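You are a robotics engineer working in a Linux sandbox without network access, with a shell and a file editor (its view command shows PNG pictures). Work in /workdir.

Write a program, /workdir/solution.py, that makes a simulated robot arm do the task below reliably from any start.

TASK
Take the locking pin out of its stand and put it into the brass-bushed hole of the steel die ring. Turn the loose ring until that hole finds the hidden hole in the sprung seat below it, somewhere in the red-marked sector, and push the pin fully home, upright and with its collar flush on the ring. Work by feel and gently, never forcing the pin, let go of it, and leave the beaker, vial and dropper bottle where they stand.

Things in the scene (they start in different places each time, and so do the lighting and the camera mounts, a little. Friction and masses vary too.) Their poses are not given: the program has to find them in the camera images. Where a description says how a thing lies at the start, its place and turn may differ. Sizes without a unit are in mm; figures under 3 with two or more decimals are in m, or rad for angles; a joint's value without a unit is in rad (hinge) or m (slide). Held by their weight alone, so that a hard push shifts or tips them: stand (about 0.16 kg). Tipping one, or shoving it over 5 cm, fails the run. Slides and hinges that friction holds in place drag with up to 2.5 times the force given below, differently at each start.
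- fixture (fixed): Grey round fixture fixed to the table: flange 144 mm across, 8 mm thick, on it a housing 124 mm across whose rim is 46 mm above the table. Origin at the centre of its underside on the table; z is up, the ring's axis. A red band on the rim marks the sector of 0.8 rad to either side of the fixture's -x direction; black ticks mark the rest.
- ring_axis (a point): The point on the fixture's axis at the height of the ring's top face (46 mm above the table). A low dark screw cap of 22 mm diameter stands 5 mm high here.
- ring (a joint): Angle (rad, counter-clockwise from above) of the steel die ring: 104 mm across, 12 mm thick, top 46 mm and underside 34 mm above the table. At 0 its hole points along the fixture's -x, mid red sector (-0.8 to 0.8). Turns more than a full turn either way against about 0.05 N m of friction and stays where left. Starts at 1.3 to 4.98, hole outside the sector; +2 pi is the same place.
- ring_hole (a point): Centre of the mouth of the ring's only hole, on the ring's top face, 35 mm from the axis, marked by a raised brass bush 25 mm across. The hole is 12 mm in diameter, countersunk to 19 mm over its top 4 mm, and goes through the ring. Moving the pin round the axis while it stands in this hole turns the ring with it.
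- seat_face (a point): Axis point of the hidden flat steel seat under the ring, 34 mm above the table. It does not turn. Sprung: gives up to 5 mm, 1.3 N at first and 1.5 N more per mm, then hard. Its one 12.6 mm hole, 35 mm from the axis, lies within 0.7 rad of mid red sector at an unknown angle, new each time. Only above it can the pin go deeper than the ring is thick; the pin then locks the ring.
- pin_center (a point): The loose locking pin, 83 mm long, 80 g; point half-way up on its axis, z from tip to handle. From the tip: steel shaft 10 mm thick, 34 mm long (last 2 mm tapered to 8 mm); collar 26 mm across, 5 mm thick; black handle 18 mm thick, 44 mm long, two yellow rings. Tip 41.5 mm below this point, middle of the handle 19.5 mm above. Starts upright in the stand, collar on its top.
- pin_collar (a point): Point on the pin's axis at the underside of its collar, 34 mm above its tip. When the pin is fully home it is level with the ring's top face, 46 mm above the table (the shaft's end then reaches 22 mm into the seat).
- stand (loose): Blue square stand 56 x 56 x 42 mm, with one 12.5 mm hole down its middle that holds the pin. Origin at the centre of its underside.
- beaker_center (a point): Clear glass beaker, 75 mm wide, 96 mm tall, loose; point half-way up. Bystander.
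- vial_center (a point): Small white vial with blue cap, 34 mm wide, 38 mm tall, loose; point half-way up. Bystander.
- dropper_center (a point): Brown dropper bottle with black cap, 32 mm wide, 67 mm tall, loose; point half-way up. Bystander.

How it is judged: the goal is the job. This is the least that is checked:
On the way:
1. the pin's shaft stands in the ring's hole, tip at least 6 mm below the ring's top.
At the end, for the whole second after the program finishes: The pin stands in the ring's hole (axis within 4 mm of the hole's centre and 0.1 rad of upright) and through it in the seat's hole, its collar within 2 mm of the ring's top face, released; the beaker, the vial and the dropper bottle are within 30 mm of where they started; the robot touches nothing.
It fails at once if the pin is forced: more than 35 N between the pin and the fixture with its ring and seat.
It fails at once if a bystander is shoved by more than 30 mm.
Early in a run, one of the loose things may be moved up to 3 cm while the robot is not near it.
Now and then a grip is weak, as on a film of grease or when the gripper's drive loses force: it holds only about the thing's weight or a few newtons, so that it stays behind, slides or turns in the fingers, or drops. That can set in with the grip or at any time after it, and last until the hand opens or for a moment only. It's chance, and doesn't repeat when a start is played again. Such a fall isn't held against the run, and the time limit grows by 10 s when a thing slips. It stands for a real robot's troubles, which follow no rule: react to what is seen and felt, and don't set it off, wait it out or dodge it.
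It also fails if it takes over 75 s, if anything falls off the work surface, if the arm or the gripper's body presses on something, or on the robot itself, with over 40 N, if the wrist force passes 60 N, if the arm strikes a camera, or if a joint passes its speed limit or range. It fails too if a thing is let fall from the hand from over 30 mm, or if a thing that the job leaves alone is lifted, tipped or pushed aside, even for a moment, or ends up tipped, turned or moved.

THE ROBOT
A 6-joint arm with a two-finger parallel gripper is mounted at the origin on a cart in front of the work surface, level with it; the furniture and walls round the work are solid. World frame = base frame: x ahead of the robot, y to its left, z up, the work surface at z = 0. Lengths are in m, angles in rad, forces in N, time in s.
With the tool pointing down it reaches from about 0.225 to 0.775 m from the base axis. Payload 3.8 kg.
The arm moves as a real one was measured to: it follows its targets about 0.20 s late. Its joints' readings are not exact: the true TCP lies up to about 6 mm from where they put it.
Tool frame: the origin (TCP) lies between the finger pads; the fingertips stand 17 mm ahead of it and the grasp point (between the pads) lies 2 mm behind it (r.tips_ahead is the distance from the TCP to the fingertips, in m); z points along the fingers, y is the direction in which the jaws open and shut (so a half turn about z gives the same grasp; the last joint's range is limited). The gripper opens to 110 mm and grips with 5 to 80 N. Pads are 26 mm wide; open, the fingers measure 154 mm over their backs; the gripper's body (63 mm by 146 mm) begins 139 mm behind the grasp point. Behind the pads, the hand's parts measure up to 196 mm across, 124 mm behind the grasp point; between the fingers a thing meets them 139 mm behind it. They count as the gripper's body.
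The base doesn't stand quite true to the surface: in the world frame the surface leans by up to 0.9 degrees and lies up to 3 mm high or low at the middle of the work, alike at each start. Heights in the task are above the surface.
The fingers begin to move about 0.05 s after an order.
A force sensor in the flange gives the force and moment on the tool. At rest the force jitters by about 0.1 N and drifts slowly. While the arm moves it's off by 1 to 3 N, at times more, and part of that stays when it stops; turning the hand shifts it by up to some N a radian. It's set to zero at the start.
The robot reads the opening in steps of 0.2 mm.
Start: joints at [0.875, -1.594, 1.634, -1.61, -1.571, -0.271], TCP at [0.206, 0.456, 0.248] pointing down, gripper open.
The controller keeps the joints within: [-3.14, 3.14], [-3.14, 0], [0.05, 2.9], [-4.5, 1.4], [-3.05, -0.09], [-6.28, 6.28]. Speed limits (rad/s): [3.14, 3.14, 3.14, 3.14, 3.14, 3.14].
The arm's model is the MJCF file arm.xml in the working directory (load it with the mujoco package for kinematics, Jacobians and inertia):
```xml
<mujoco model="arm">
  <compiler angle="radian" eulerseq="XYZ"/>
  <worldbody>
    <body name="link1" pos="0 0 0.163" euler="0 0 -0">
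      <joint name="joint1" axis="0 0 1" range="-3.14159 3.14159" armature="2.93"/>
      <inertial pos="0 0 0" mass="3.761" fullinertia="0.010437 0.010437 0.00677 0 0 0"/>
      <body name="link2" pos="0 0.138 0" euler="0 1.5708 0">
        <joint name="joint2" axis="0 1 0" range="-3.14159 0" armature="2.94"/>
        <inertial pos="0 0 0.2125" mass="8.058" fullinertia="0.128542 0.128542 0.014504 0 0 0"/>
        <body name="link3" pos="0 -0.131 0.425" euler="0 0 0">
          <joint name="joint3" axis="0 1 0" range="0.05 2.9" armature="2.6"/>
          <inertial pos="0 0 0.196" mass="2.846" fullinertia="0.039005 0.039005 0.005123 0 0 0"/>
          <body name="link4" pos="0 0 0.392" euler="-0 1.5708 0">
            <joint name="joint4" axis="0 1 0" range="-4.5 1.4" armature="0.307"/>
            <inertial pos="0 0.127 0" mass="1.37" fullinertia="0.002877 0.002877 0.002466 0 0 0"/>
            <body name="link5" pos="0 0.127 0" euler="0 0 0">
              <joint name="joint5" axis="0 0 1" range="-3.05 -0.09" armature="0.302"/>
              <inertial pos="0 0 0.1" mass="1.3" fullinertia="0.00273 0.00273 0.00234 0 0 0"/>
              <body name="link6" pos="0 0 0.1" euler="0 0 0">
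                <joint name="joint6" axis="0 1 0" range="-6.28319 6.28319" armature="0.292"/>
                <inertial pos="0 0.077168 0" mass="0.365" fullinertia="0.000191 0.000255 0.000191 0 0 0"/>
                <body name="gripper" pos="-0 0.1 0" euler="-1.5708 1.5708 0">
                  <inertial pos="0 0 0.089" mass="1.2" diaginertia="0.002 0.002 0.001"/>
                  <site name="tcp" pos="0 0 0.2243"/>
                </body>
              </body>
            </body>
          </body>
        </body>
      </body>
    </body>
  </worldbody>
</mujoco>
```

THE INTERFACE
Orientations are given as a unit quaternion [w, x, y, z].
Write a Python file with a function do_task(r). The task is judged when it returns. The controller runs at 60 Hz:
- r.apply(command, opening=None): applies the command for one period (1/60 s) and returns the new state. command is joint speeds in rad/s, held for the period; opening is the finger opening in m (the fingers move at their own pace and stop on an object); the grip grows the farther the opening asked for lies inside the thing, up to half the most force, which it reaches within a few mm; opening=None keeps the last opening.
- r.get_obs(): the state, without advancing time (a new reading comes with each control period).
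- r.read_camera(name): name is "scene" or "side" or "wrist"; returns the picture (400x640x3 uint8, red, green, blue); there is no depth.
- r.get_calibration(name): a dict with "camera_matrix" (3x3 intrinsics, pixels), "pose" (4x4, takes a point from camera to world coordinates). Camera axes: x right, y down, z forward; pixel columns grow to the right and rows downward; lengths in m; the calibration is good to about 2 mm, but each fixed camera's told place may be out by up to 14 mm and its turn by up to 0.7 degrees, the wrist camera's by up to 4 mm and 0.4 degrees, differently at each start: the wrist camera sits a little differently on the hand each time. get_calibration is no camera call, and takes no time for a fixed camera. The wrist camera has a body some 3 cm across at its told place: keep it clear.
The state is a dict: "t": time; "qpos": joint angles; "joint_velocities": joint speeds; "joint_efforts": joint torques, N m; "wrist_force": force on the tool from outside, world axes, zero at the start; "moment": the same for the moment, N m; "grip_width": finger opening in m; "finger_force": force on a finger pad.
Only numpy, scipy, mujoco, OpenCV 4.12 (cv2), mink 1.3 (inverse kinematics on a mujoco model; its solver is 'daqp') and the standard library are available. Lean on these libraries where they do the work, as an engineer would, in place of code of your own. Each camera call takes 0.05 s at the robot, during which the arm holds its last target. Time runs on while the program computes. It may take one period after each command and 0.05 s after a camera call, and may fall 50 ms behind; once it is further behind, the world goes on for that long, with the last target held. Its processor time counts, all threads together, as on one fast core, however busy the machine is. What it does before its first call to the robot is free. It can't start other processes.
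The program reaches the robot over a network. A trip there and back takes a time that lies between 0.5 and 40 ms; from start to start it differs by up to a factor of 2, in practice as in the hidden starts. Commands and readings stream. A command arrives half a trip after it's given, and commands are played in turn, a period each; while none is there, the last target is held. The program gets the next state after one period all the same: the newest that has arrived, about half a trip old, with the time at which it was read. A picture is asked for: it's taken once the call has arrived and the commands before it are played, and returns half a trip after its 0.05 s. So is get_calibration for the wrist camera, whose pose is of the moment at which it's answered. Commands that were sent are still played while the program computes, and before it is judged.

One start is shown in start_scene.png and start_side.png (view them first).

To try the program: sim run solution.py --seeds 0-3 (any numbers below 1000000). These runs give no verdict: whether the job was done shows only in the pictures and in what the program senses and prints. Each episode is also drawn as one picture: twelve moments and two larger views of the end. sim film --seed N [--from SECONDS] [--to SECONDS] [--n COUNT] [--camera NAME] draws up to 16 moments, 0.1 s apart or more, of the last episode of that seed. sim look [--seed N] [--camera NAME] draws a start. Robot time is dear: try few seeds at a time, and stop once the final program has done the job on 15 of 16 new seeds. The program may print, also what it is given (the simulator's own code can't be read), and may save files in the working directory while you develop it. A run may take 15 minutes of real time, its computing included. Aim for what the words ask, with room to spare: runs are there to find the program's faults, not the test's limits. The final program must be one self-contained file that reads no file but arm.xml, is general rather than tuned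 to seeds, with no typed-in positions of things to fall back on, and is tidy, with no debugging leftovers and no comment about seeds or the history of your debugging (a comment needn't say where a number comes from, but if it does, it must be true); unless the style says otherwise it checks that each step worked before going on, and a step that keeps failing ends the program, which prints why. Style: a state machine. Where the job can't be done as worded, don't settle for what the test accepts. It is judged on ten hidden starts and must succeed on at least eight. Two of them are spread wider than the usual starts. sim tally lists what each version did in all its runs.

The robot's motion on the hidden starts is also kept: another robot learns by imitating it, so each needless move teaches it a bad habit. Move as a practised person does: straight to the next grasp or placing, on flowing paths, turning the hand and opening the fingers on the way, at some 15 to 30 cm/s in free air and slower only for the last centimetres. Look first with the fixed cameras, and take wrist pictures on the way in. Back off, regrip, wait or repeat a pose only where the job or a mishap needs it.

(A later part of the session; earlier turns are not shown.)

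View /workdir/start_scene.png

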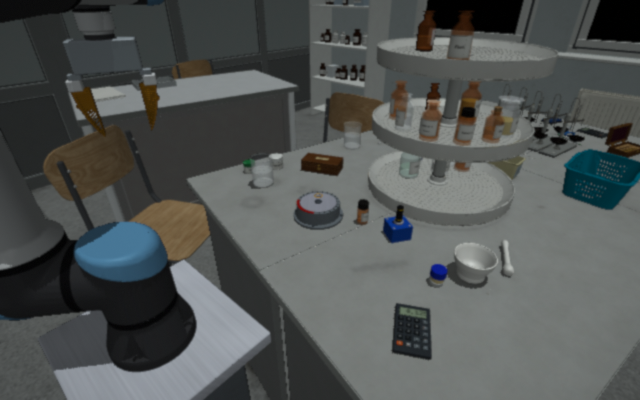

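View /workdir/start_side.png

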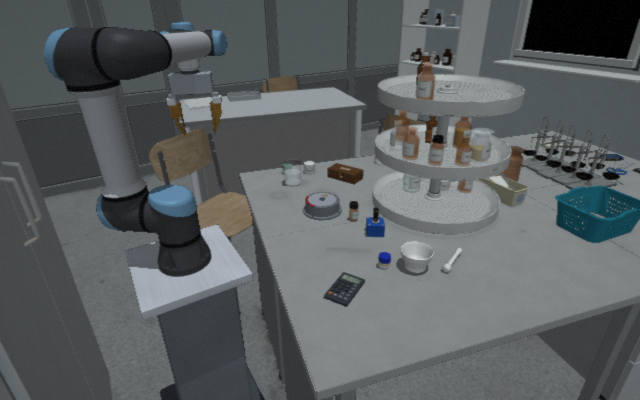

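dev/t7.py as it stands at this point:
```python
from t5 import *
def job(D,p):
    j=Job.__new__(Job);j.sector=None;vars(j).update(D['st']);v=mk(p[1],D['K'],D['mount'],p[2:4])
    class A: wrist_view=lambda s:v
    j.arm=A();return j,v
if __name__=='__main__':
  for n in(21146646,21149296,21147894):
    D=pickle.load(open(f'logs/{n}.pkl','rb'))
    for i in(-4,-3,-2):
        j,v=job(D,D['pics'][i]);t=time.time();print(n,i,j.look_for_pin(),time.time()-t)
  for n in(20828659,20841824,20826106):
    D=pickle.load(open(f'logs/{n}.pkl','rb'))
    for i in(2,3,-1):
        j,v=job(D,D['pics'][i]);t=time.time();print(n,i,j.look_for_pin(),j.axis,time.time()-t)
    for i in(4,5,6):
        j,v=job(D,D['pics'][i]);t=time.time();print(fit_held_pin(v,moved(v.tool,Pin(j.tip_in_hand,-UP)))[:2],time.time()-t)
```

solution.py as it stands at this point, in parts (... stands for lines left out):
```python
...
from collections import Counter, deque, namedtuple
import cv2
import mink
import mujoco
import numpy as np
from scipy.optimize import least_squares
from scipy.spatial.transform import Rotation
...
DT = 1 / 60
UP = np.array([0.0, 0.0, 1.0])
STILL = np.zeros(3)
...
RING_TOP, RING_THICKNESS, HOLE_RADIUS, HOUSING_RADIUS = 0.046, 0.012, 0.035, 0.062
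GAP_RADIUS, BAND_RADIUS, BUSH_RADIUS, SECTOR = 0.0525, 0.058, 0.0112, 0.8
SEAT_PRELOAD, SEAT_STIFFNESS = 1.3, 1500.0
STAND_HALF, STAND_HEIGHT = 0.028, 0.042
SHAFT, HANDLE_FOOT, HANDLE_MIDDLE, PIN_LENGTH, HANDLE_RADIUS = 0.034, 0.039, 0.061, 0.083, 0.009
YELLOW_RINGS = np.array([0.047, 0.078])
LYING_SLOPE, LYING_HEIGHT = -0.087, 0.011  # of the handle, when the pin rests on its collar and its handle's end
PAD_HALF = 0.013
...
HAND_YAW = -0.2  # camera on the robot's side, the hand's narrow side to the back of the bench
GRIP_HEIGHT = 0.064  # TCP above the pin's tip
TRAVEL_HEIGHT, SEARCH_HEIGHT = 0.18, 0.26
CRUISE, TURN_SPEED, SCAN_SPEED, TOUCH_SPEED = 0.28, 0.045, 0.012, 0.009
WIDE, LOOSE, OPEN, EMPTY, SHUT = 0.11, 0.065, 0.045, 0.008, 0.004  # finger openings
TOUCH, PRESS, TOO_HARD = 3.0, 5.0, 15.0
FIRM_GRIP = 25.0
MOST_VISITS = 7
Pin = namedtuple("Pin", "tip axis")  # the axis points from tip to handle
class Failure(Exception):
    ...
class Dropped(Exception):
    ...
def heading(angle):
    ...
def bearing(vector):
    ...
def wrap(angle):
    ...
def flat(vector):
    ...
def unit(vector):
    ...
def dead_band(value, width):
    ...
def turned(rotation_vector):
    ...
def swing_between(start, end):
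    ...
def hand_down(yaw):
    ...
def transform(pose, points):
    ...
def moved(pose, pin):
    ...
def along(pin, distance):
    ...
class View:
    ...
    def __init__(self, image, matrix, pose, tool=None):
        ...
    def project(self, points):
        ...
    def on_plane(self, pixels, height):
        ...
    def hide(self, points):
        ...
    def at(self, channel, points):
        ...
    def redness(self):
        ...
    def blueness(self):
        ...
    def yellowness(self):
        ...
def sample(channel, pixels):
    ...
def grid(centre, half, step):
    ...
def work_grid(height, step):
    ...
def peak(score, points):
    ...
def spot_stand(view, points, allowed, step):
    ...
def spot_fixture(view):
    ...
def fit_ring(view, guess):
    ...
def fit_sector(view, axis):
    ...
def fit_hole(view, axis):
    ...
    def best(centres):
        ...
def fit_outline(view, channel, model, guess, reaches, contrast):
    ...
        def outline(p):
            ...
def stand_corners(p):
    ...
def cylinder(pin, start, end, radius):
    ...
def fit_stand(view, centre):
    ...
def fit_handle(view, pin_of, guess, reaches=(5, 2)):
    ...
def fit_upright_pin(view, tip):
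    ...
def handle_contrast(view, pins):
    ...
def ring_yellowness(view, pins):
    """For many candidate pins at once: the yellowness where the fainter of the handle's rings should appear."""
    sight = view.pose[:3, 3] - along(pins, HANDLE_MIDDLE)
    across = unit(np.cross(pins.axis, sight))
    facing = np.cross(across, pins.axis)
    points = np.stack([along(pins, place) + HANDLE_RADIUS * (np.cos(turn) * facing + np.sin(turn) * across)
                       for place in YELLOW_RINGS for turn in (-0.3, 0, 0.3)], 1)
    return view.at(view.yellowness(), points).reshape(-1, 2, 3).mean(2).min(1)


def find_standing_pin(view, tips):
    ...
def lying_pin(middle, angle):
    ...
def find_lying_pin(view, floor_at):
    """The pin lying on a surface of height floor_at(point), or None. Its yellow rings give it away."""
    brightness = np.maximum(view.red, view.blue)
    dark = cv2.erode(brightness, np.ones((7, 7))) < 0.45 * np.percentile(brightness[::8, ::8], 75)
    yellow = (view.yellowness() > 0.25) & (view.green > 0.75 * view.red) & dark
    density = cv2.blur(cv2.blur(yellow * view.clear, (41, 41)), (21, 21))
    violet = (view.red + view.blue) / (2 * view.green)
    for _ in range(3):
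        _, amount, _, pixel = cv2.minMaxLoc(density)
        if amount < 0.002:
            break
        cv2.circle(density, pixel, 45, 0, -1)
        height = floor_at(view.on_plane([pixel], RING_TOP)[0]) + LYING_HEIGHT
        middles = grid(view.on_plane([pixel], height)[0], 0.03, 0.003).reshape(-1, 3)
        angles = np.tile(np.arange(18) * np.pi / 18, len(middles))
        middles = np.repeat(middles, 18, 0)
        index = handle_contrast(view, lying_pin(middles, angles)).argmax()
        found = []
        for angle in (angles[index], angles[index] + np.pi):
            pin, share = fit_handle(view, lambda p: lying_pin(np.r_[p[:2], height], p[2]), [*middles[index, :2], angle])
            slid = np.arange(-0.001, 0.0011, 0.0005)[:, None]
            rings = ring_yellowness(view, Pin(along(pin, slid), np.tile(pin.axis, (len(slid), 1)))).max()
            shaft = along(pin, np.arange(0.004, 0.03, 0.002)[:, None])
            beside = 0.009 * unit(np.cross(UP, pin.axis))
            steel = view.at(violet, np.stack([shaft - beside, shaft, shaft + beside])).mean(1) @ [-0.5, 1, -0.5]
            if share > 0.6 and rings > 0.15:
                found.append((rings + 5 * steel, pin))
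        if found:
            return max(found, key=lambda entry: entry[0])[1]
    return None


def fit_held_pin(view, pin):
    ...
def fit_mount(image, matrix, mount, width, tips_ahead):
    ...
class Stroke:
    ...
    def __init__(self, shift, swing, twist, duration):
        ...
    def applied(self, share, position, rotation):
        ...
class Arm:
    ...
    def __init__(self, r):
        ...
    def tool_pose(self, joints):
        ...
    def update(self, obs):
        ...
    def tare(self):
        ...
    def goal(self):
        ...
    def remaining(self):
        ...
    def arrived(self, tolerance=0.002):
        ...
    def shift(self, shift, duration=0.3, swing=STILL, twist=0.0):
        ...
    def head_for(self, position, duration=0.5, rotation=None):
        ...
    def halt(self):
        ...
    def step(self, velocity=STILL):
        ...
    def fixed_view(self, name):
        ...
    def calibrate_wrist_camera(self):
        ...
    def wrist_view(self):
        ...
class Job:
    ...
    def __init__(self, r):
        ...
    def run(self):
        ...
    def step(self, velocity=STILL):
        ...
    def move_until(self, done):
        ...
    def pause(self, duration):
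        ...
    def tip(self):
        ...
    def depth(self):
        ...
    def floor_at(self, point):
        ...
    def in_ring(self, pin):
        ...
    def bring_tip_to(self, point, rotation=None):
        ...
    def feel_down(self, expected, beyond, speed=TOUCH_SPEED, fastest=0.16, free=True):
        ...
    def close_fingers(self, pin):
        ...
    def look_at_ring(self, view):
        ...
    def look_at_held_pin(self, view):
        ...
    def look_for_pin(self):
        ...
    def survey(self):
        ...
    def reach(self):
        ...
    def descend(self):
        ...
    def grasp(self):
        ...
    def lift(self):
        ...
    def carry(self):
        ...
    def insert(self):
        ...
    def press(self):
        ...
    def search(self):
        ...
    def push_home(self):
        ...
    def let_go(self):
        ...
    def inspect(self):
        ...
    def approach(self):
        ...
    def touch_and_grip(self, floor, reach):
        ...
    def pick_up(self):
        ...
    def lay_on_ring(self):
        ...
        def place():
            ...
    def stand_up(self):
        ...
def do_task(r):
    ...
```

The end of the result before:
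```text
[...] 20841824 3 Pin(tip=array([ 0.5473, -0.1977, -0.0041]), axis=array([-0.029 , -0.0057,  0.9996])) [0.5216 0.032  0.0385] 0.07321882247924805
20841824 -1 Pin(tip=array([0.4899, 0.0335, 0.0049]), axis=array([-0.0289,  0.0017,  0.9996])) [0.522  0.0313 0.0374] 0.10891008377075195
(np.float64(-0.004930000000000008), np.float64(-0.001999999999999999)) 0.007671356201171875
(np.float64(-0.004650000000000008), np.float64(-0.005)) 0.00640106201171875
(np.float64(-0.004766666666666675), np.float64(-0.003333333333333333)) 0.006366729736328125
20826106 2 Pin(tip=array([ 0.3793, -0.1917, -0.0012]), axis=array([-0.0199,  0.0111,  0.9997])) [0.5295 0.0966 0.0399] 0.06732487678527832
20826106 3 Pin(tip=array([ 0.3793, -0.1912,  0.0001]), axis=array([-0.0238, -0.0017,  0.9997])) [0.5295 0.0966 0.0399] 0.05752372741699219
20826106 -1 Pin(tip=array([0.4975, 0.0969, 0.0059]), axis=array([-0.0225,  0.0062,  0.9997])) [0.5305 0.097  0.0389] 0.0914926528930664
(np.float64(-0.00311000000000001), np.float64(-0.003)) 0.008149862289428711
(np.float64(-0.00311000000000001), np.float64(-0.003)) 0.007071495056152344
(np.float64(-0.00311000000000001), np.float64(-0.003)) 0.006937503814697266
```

```bash
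cd /workdir/dev; cat > t8.py <<'E'
from t7 import *
import solution as S
src=open('../solution.py').read().replace("            if share > 0.6 and","            print('   ',pixel,round(amount,4),share,rings,steel)\n            if share > 0.6 and").replace("        if amount < 0.002:","        print('amt',amount,pixel)\n        if amount < 0.002:")
exec(src,vars(S))
for n in(21146646,21149296,21147894):
    D=pickle.load(open(f'logs/{n}.pkl','rb'))
    for i in(-4,-3,-2):
        j,v=job(D,D['pics'][i]);print(n,i);S.find_lying_pin(v,j.floor_at)
E
python t8.py
```

```text
21146646 -4
amt 0.033608920872211456 (352, 172)
    (352, 172) 0.0336 1.0 0.46257892 0.04607051610946655
    (352, 172) 0.0336 0.95 0.0 -0.00045302510261535645
21146646 -3
amt 0.0311929639428854 (347, 166)
    (347, 166) 0.0312 0.99 0.4543374 0.04997295141220093
    (347, 166) 0.0312 0.98 0.0062218867 0.0007550418376922607
21146646 -2
amt 0.028187520802021027 (346, 166)
    (346, 166) 0.0282 0.99 0.46095833 0.048185646533966064
    (346, 166) 0.0282 0.98 0.00079752604 -0.00128212571144104
21149296 -4
amt 0.04140716418623924 (352, 194)
    (352, 194) 0.0414 0.83 0.5433764 0.05522260069847107
    (352, 194) 0.0414 0.8 0.09075358 -0.0011042952537536621
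21149296 -3
amt 0.0351831391453743 (346, 184)
    (346, 184) 0.0352 0.81 7.233796e-05 0.05690187215805054
    (346, 184) 0.0352 0.82 0.10424742 -0.000767052173614502
amt 0.004759071860462427 (634, 267)
    (634, 267) 0.0048 0.0 0.0 -0.4873929023742676
    (634, 267) 0.0048 0.0 0.0 -0.1050938218832016
amt 0.004164188168942928 (519, 207)
    (519, 207) 0.0042 0.27 0.0 -0.009716451168060303
    (519, 207) 0.0042 0.32 0.0 0.0018128156661987305
21149296 -2
amt 0.036940813064575195 (346, 183)
    (346, 183) 0.0369 0.83 0.54692245 0.056572407484054565
    (346, 183) 0.0369 0.83 0.008463542 0.0010913610458374023
21147894 -4
amt 0.04079204425215721 (358, 184)
    (358, 184) 0.0408 0.85 0.56785506 0.048294633626937866
    (358, 184) 0.0408 0.92 0.0063859527 -0.0032012462615966797
21147894 -3
amt 0.03472989425063133 (351, 173)
    (351, 173) 0.0347 0.84 0.64231604 0.04781460762023926
    (351, 173) 0.0347 0.94 0.0 0.0026133358478546143
21147894 -2
amt 0.0365995317697525 (351, 173)
    (351, 173) 0.0366 0.83 0.16625792 0.05102783441543579
    (351, 173) 0.0366 0.93 0.0 -0.0067810118198394775
```

```bash
cd /workdir; python - <<'E'
s=open('solution.py').read()
s=s.replace('''            slid = np.arange(-0.001, 0.0011, 0.0005)[:, None]
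            rings = ring_yellowness(view, Pin(along(pin, slid), np.tile(pin.axis, (len(slid), 1)))).max()
''','''            slid = np.linspace(-0.003, 0.003, 13)
            rings = ring_yellowness(view, Pin(along(pin, slid[:, None]), np.tile(pin.axis, (len(slid), 1))))
''').replace('''rings > 0.15:
                found.append((rings + 5 * steel, pin))''','''rings.max() > 0.15:
                found.append(((rings * (1 - abs(slid) / 0.004)).max() + 10 * steel, pin))''')
s=s.replace("points = np.stack([along(pins, place) + HANDLE_RADIUS * (","points = np.stack([along(pins, place) + 0.93 * HANDLE_RADIUS * (")
open('solution.py','w').write(s)
E
cat > dev/hooks.py <<'E'
import sys as _sys
_since={}
def _in(s,name):
    f=_sys._getframe()
    while f:
        if f.f_code.co_name==name: _since.setdefault(name,s.job.arm.time);break
        f=f.f_back
    return s.job.arm.time-_since.get(name,1e9)
def drop(state,after,dur=.15,o=.03):
    def h(s,opening): return o if after<_in(s,state)<after+dur and opening<.01 else opening
    return h
def weak(state,after,o):
    done=[]
    def h(s,opening):
        if _in(s,state)>after and not done:
            if opening>.02: done.append(1)
            else: return o
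        return opening
    return h
def miss(dx,dy):
    old=Job.look_at_ring
    def f(self,view):
        r=old(self,view)
        if r:self.hole=self.hole+[dx,dy,0]
        return r
    Job.look_at_ring=f
E
cat > dev/go.sh <<'E'
#!/bin/bash
cd /workdir; (cat solution.py dev/rec.py dev/hooks.py; echo "_HOOK=$2") > dev/run.py; echo "=== $2"; sim run dev/run.py --seeds $1
E
chmod +x dev/go.sh; dev/go.sh 7 None; dev/go.sh 8 "drop('carry',.75)"; dev/go.sh 9 "weak('search',.6,.0168)"
```

```text
=== None
seed 7: ran (17.02 s, 0.13 s of it while the program computed)
  peaks (forces smoothed over 0.04 s; joint_speed as a share of its limit): {'wrist_N': 8.65, 'joint_speed': 0.49}
  printed:
      0.0 s  survey
      0.0 s  reach
      3.2 s  descend
      4.6 s  grasp
      4.9 s  lift
      5.3 s  carry
      7.3 s  insert
      9.5 s  press
     10.3 s  search
     12.9 s  push_home
     14.6 s  let_go
     15.6 s  inspect
     15.6 s  done: the pin is home
    dev/logs/21680527.pkl
seed 7 drawn, picture: /workdir/pics/film_10_7.png
1 run
=== drop('carry',.75)
seed 8: ran (25.19 s, 0.28 s of it while the program computed)
  peaks (forces smoothed over 0.04 s; joint_speed as a share of its limit): {'wrist_N': 10.22, 'joint_speed': 0.61}
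  printed:
      0.0 s  survey
      0.0 s  reach
      3.3 s  descend
      4.7 s  grasp
      4.9 s  lift
      5.4 s  carry
             the pin slipped out of the fingers
      6.5 s  let_go
      7.3 s  inspect
      7.4 s  approach
      9.1 s  pick_up
     11.7 s  lay_on_ring
     15.8 s  stand_up
     21.4 s  carry
             the pin has slid 8 mm and turned -0.01 rad in the fingers
    stopped: the wrist camera does not show the ring's hole and the red sector
    dev/logs/21816531.pkl
seed 8 drawn, picture: /workdir/pics/film_11_8.png
1 run
=== weak('search',.6,.0168)
seed 9: ran (55.03 s, 1.21 s of it while the program computed)
  peaks (forces smoothed over 0.04 s; joint_speed as a share of its limit): {'wrist_N': 14.7, 'joint_speed': 0.6}
  printed:
      0.0 s  survey
      0.0 s  reach
      2.9 s  descend
      4.3 s  grasp
      4.5 s  lift
      5.0 s  carry
      6.7 s  insert
      8.9 s  press
      9.9 s  search
     11.0 s  let_go
     11.9 s  inspect
     12.0 s  approach
     14.6 s  approach
     16.4 s  inspect
     18.4 s  approach
     20.9 s  pick_up
     23.7 s  lay_on_ring
     28.4 s  stand_up
             the pin slipped out of the fingers
     32.3 s  let_go
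     33.2 s  inspect
     33.3 s  approach
     35.0 s  approach
     37.6 s  pick_up
     40.3 s  lay_on_ring
     45.5 s  stand_up
     51.2 s  carry
    stopped: the wrist camera does not show the ring's hole and the red sector
    dev/logs/22032633.pkl
seed 9 drawn, picture: /workdir/pics/film_12_9.png
1 run
```

```bash
cd /workdir/dev; cat > pics.py <<'E'
import pickle,cv2,numpy as np,sys
ims=[]
for a in sys.argv[1:]:
    n,i,j=a.split(':');D=pickle.load(open(f'logs/{n}.pkl','rb'))
    for k,p in list(enumerate(D['pics']))[int(i):int(j)]:
        im=p[1][...,::-1].copy();cv2.putText(im,'%d t=%.1f'%(k,p[2]['t']),(5,390),0,.7,(0,255,255),2);ims.append(im)
ims+=[0*ims[0]]*(-len(ims)%3)
cv2.imwrite('m2.png',np.vstack([np.hstack(ims[i:i+3]) for i in range(0,len(ims),3)]))
E
python pl.py 21816531 22032633:8:16; python pics.py 21816531:4:11 22032633:6:11
```

View /workdir/dev/m2.png

View /workdir/dev/m.png

View /workdir/pics/film_11_8.png

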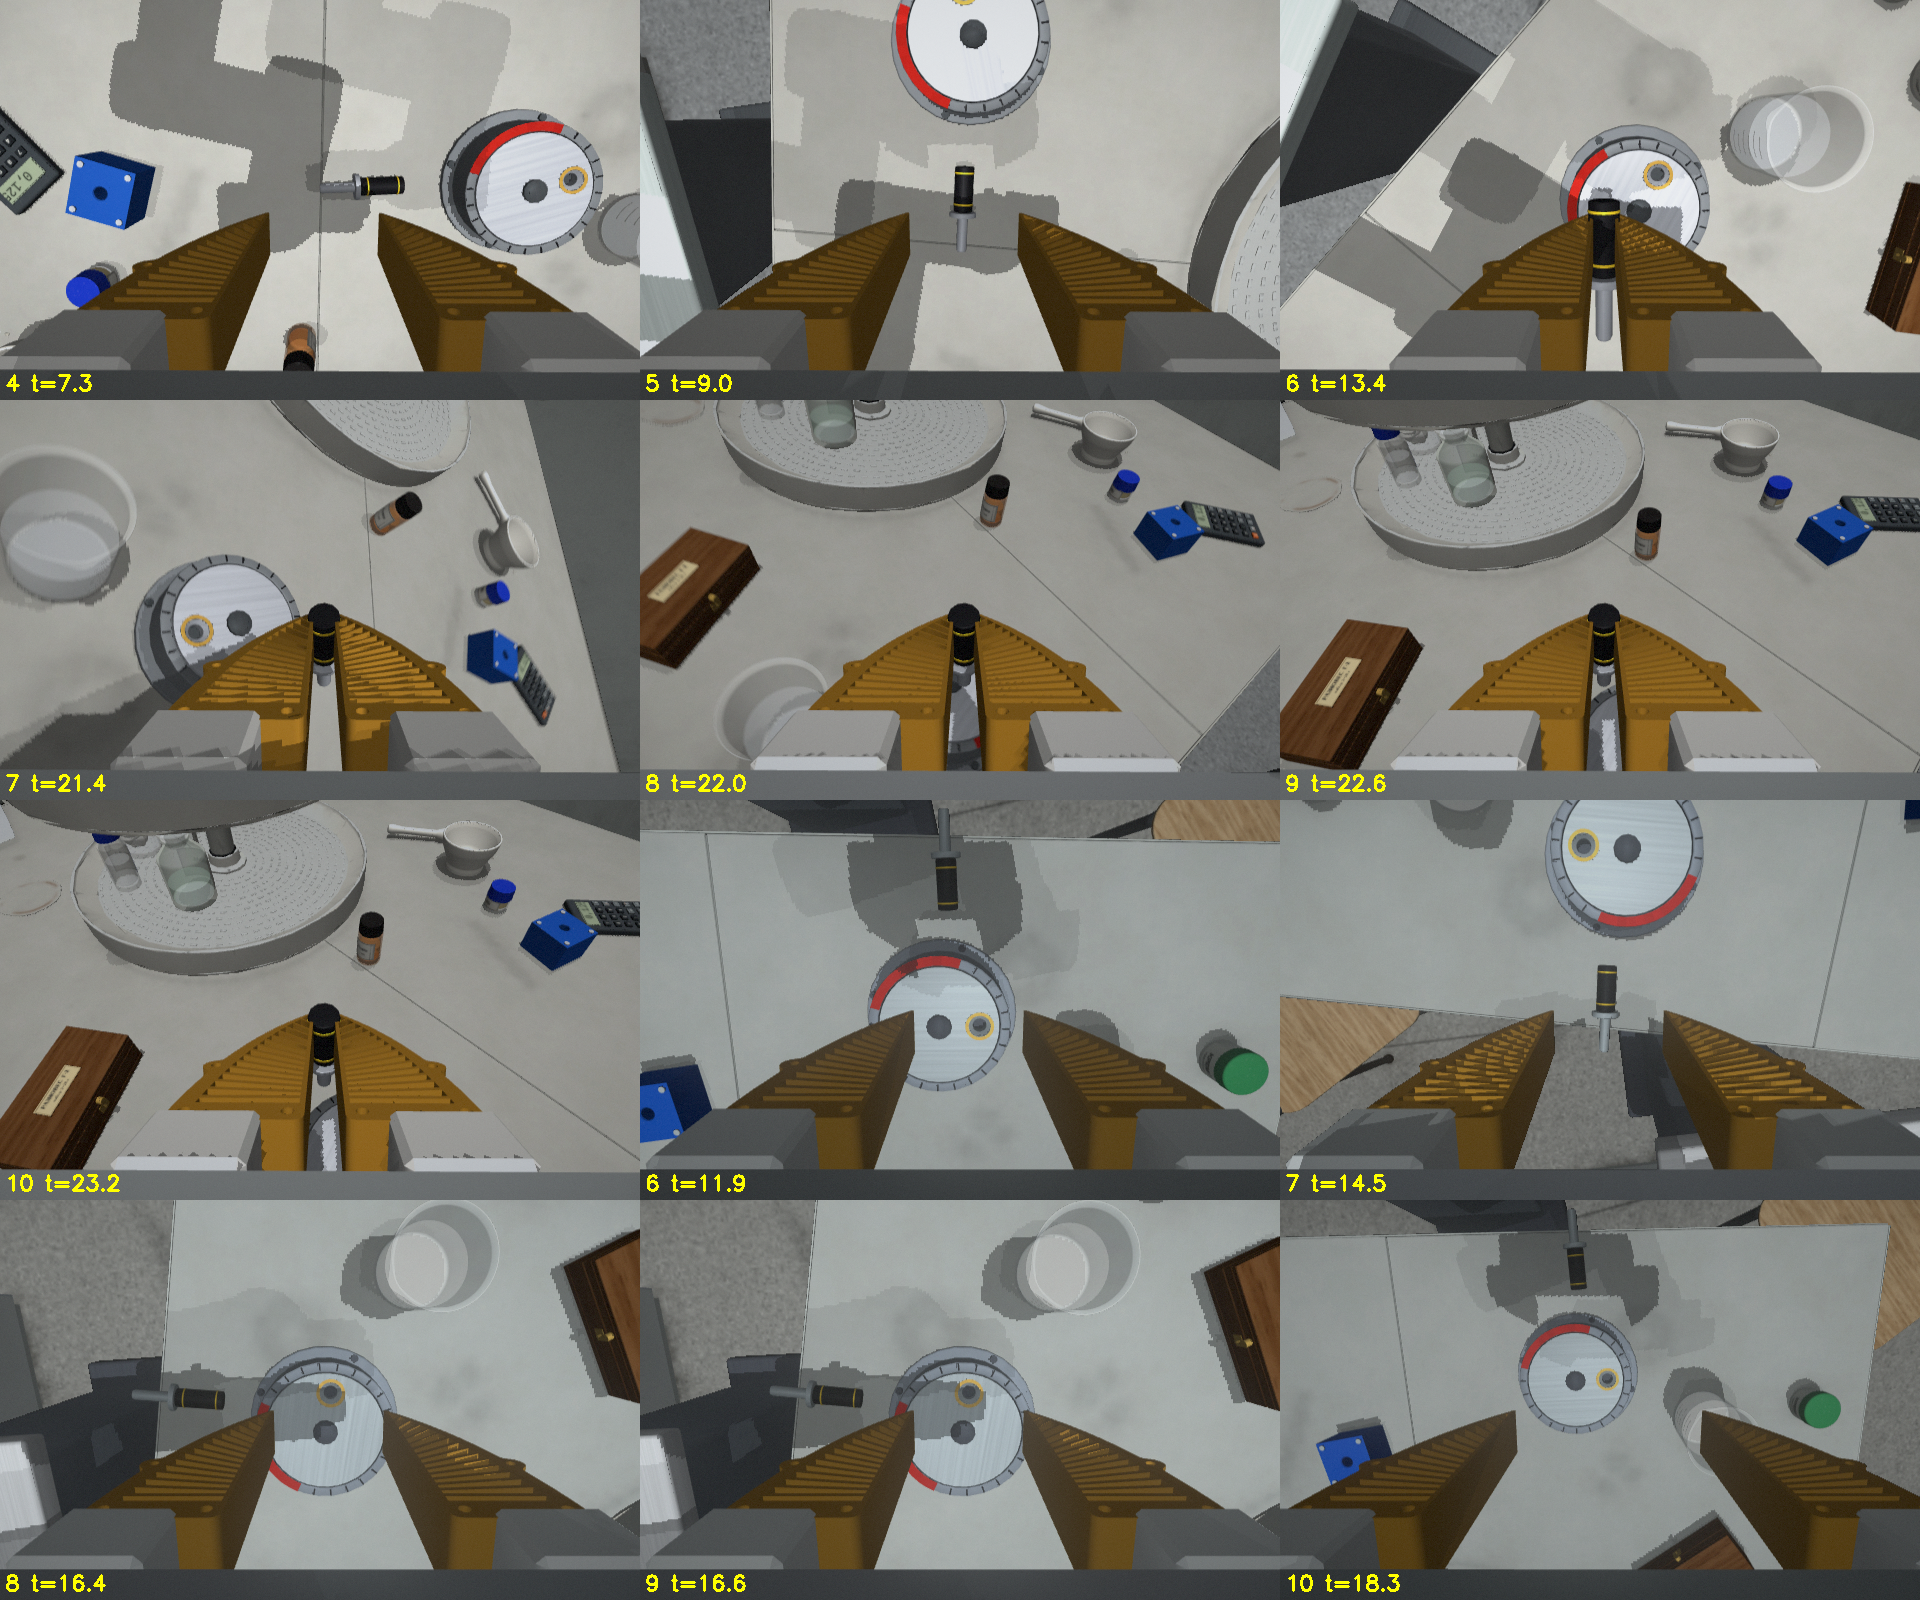

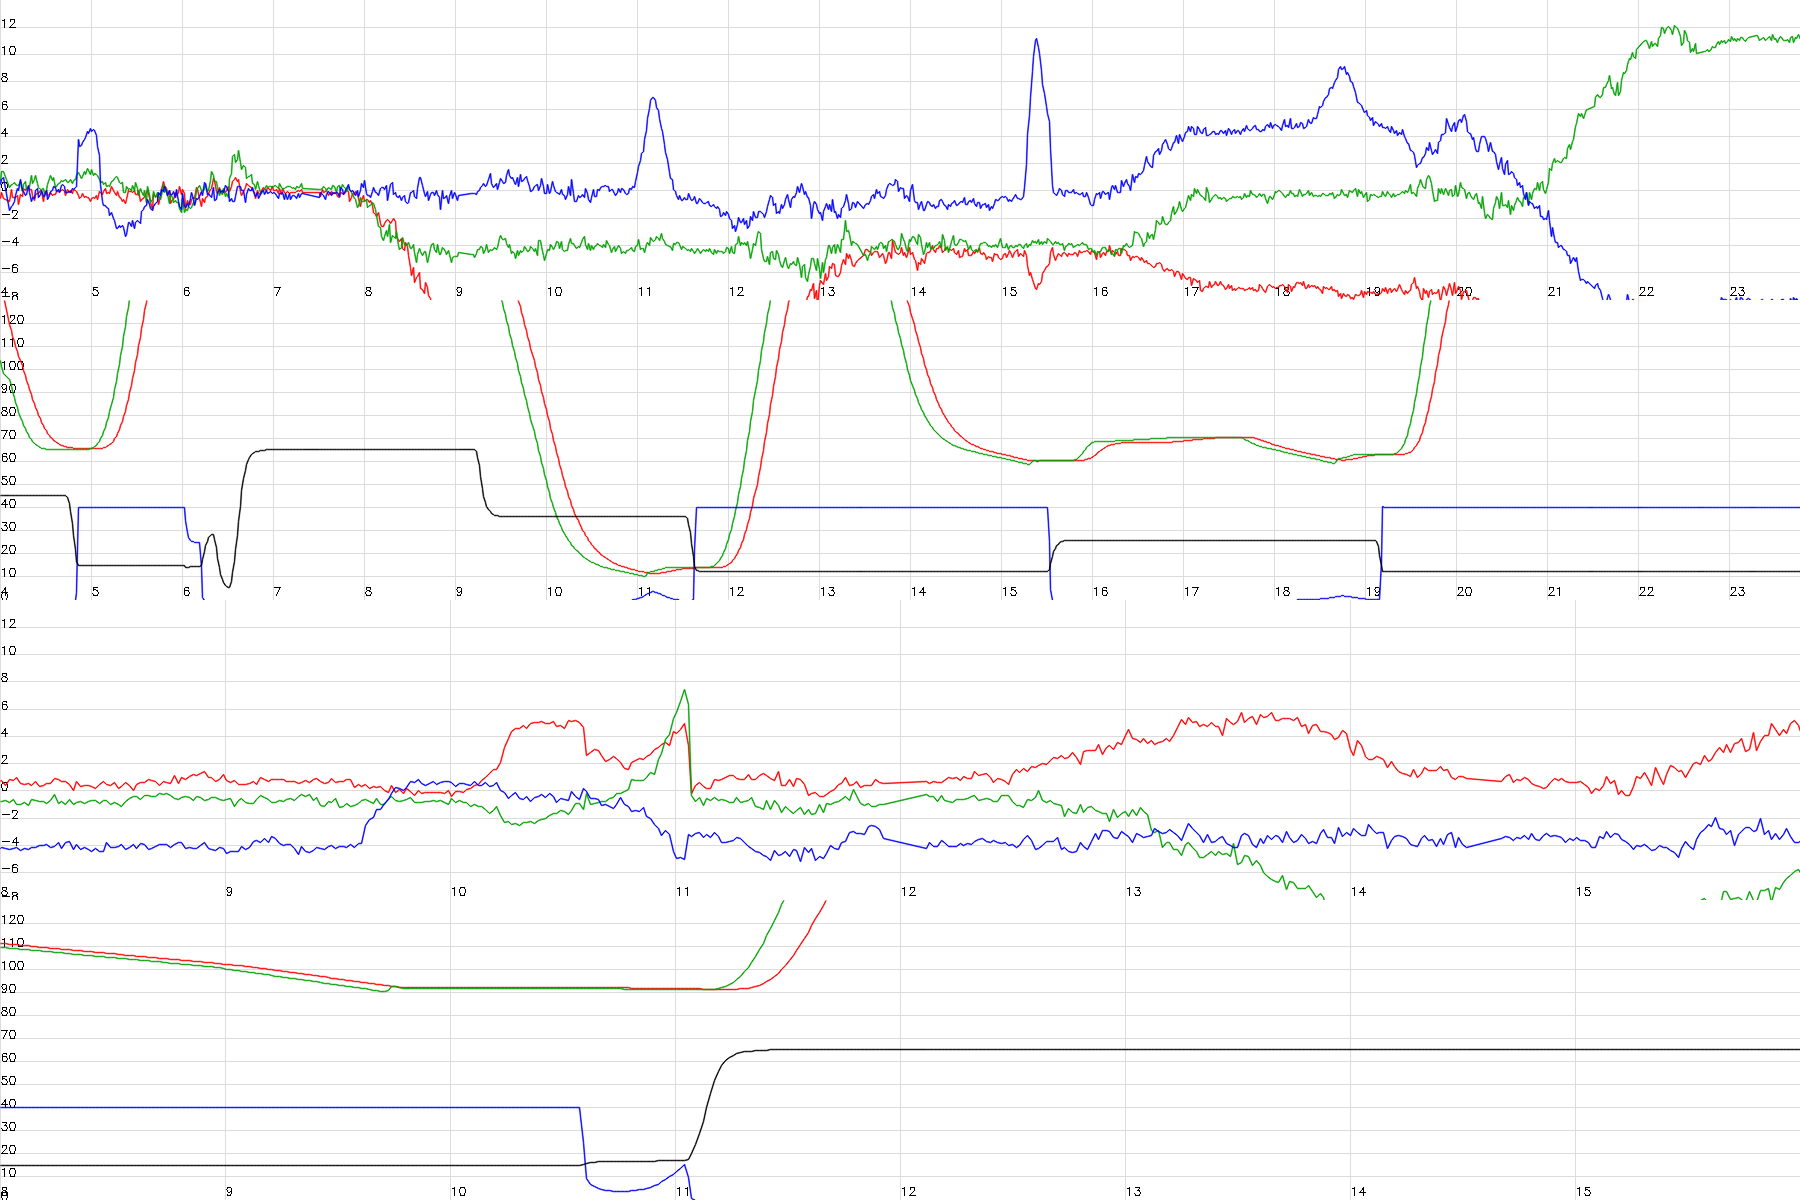

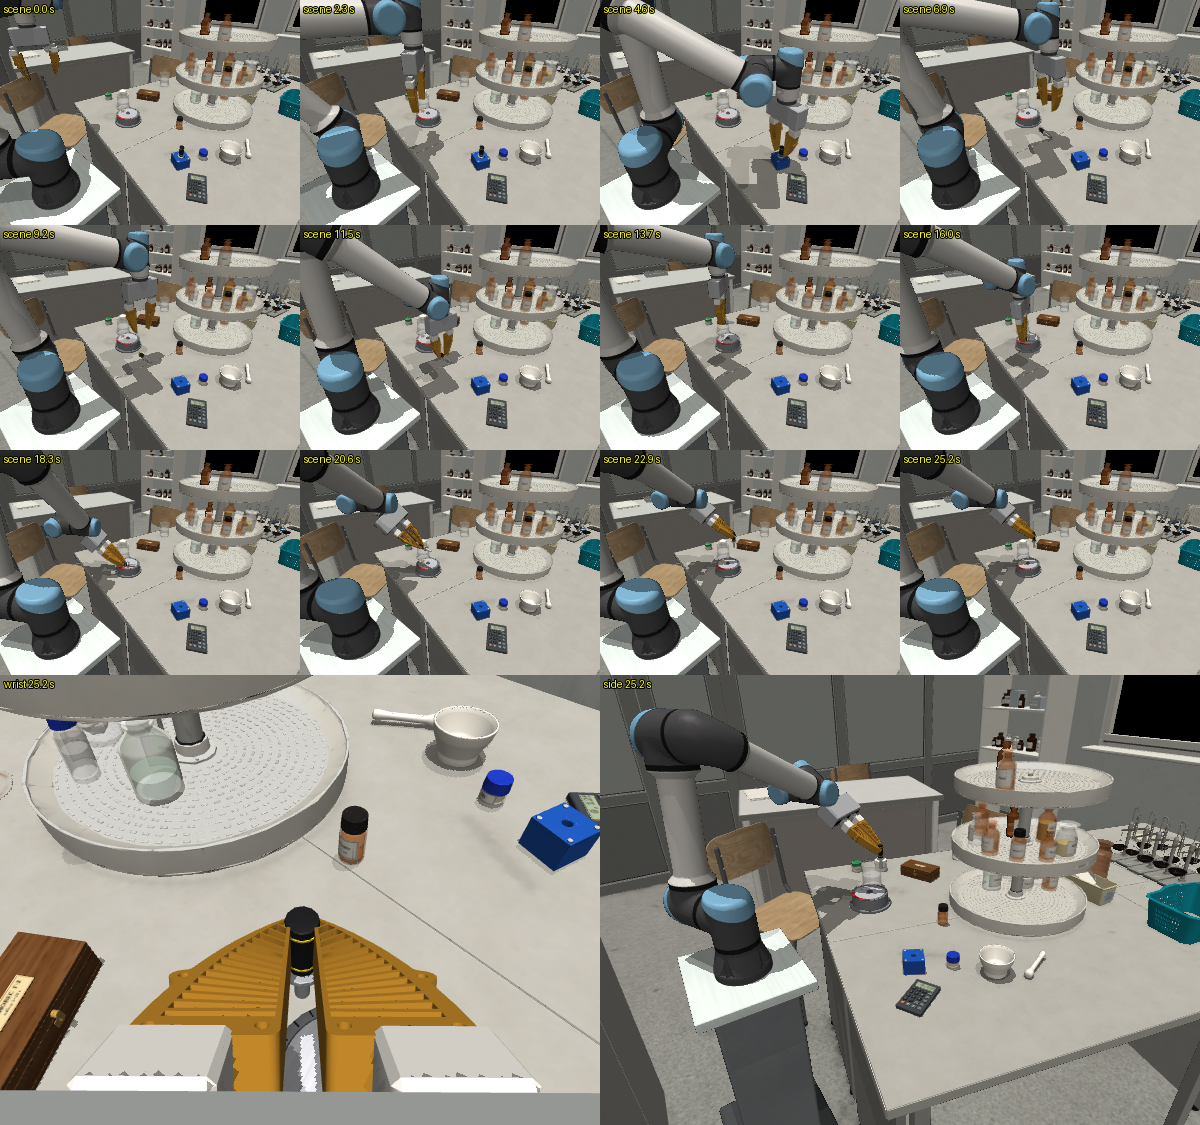

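```bash
cd /workdir/dev; cat > t8.py <<'E'
from t7 import *
import solution as S
src=open('../solution.py').read().replace("            if share > 0.6 and","            print('   ',pixel,round(amount,4),share,rings.round(2),steel,pin)\n            if share > 0.6 and").replace("        if amount < 0.002:","        print('amt',amount,pixel)\n        if amount < 0.002:")
exec(src,vars(S))
D=pickle.load(open(f'logs/22032633.pkl','rb'))
for i in(6,7,8,10,11):
    j,v=job(D,D['pics'][i]);print(i);S.find_lying_pin(v,j.floor_at)
D=pickle.load(open(f'logs/21816531.pkl','rb'))
for l in D['log']:
    if 5.9<l[0]['t']<6.25:print(l[0]['t'],l[0]['finger_force'],l[0]['grip_width'],l[2])
E
python t8.py; python pl.py 22032633:20:36; python pics.py 22032633:11:20; cd ..; sim film --seed 9 --from 27.5 --to 33 --n 12 --camera wrist
```

View /workdir/dev/m.png

```text
6
amt 0.0417943112552166 (306, 78)
    (306, 78) 0.0418 0.94 [0.32 0.09 0.   0.   0.   0.   0.   0.   0.   0.   0.   0.   0.  ] -0.000596165657043457 Pin(tip=array([0.3873, 0.182 , 0.0138]), axis=array([-0.9848,  0.1504, -0.0867]))
    (306, 78) 0.0418 1.0 [0.   0.   0.   0.1  0.35 0.46 0.34 0.12 0.03 0.01 0.   0.   0.  ] -0.005039900541305542 Pin(tip=array([0.2671, 0.2008, 0.0138]), axis=array([ 0.9838, -0.1567, -0.0867]))
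7
amt 0.04402141645550728 (326, 192)
    (326, 192) 0.044 0.91 [0.2  0.02 0.   0.   0.   0.   0.   0.   0.   0.   0.   0.   0.  ] 0.0030516982078552246 Pin(tip=array([0.3886, 0.1819, 0.0138]), axis=array([-0.9848,  0.1508, -0.0867]))
    (326, 192) 0.044 0.99 [0.   0.01 0.03 0.17 0.37 0.49 0.39 0.15 0.   0.   0.   0.   0.  ] 0.00033980607986450195 Pin(tip=array([0.2691, 0.2004, 0.0138]), axis=array([ 0.9843, -0.1539, -0.0867]))
8
amt 0.25350692868232727 (606, 129)
    (606, 129) 0.2535 0.19 [0.18 0.2  0.19 0.18 0.18 0.17 0.18 0.17 0.16 0.17 0.19 0.18 0.2 ] 0.18307874351739883 Pin(tip=array([0.7501, 0.151 , 0.0138]), axis=array([-0.5129,  0.8541, -0.0867]))
    (606, 129) 0.2535 0.21 [0.19 0.19 0.2  0.19 0.2  0.2  0.2  0.2  0.21 0.19 0.18 0.2  0.19] 0.02996686100959778 Pin(tip=array([0.6821, 0.2534, 0.0138]), axis=array([ 0.5859, -0.8057, -0.0867]))
amt 0.18085283041000366 (588, 81)
    (588, 81) 0.1809 0.21 [0.11 0.14 0.16 0.11 0.12 0.08 0.07 0.07 0.05 0.04 0.04 0.03 0.02] 0.004319339990615845 Pin(tip=array([0.6449, 0.2597, 0.0138]), axis=array([ 0.7748,  0.6262, -0.0867]))
    (588, 81) 0.1809 0.23 [0.04 0.06 0.07 0.07 0.11 0.11 0.16 0.13 0.11 0.1  0.1  0.12 0.12] -0.0029827505350112915 Pin(tip=array([0.7377, 0.3394, 0.0138]), axis=array([-0.7368, -0.6705, -0.0867]))
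amt 0.1191791445016861 (639, 166)
    (639, 166) 0.1192 0.17 [0.17 0.16 0.15 0.17 0.17 0.17 0.2  0.22 0.2  0.19 0.18 0.17 0.17] 0.24913734942674637 Pin(tip=array([0.7481, 0.1535, 0.0138]), axis=array([-0.5066,  0.8578, -0.0867]))
    (639, 166) 0.1192 0.16 [0.18 0.17 0.18 0.19 0.18 0.19 0.19 0.2  0.2  0.19 0.21 0.21 0.19] 0.03598031401634216 Pin(tip=array([0.6815, 0.2546, 0.0138]), axis=array([ 0.5858, -0.8058, -0.0867]))
10
amt 0.03297356888651848 (295, 66)
    (295, 66) 0.033 0.92 [0.22 0.03 0.   0.   0.   0.   0.   0.   0.   0.   0.   0.   0.  ] -0.000523686408996582 Pin(tip=array([0.3859, 0.1815, 0.0138]), axis=array([-0.9862,  0.1409, -0.0867]))
    (295, 66) 0.033 1.0 [0.   0.   0.02 0.18 0.39 0.43 0.32 0.18 0.08 0.02 0.   0.   0.  ] -0.002923250198364258 Pin(tip=array([0.2661, 0.1993, 0.0138]), axis=array([ 0.9848, -0.1508, -0.0867]))
11
amt 0.03914903104305267 (325, 182)
    (325, 182) 0.0391 0.94 [0.19 0.03 0.01 0.   0.   0.   0.   0.   0.   0.   0.   0.   0.  ] 0.001512765884399414 Pin(tip=array([0.3887, 0.1818, 0.0138]), axis=array([-0.9845,  0.1524, -0.0867]))
    (325, 182) 0.0391 1.0 [0.   0.01 0.04 0.15 0.34 0.47 0.36 0.16 0.01 0.   0.   0.   0.  ] 0.001674741506576538 Pin(tip=array([0.2691, 0.2005, 0.0138]), axis=array([ 0.9841, -0.1547, -0.0867]))
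5.9083 39.9990964772502 0.01488 0.004
5.925 39.99904005499418 0.01488 0.004
5.9417 39.99904589532957 0.01488 0.004
5.9583 39.99892732649842 0.01488 0.004
5.975 39.99900562791244 0.01488 0.004
5.9917 39.999113881070315 0.01488 0.004
6.0083 39.99903026437949 0.01488 0.004
6.025 39.998906146399364 0.01488 0.004
6.0417 34.417327621195 0.01392 0.004
6.0583 29.14040065032168 0.01416 0.004
6.075 26.964634273890624 0.01416 0.004
6.0917 25.949105645845805 0.0144 0.004
6.1083 25.454893592818735 0.0144 0.004
6.125 25.21029440031043 0.0144 0.004
6.1417 25.088230230771842 0.0144 0.004
6.1583 25.026899150764166 0.0144 0.03
6.175 24.996373850733562 0.0144 0.03
6.1917 24.980826593387064 0.0144 0.03
6.2083 14.42903179136933 0.01512 0.03
6.225 0.8828829476996702 0.01752 0.03
6.2417 0.0 0.02112 0.03
picture: /workdir/pics/part_0_9.png
```

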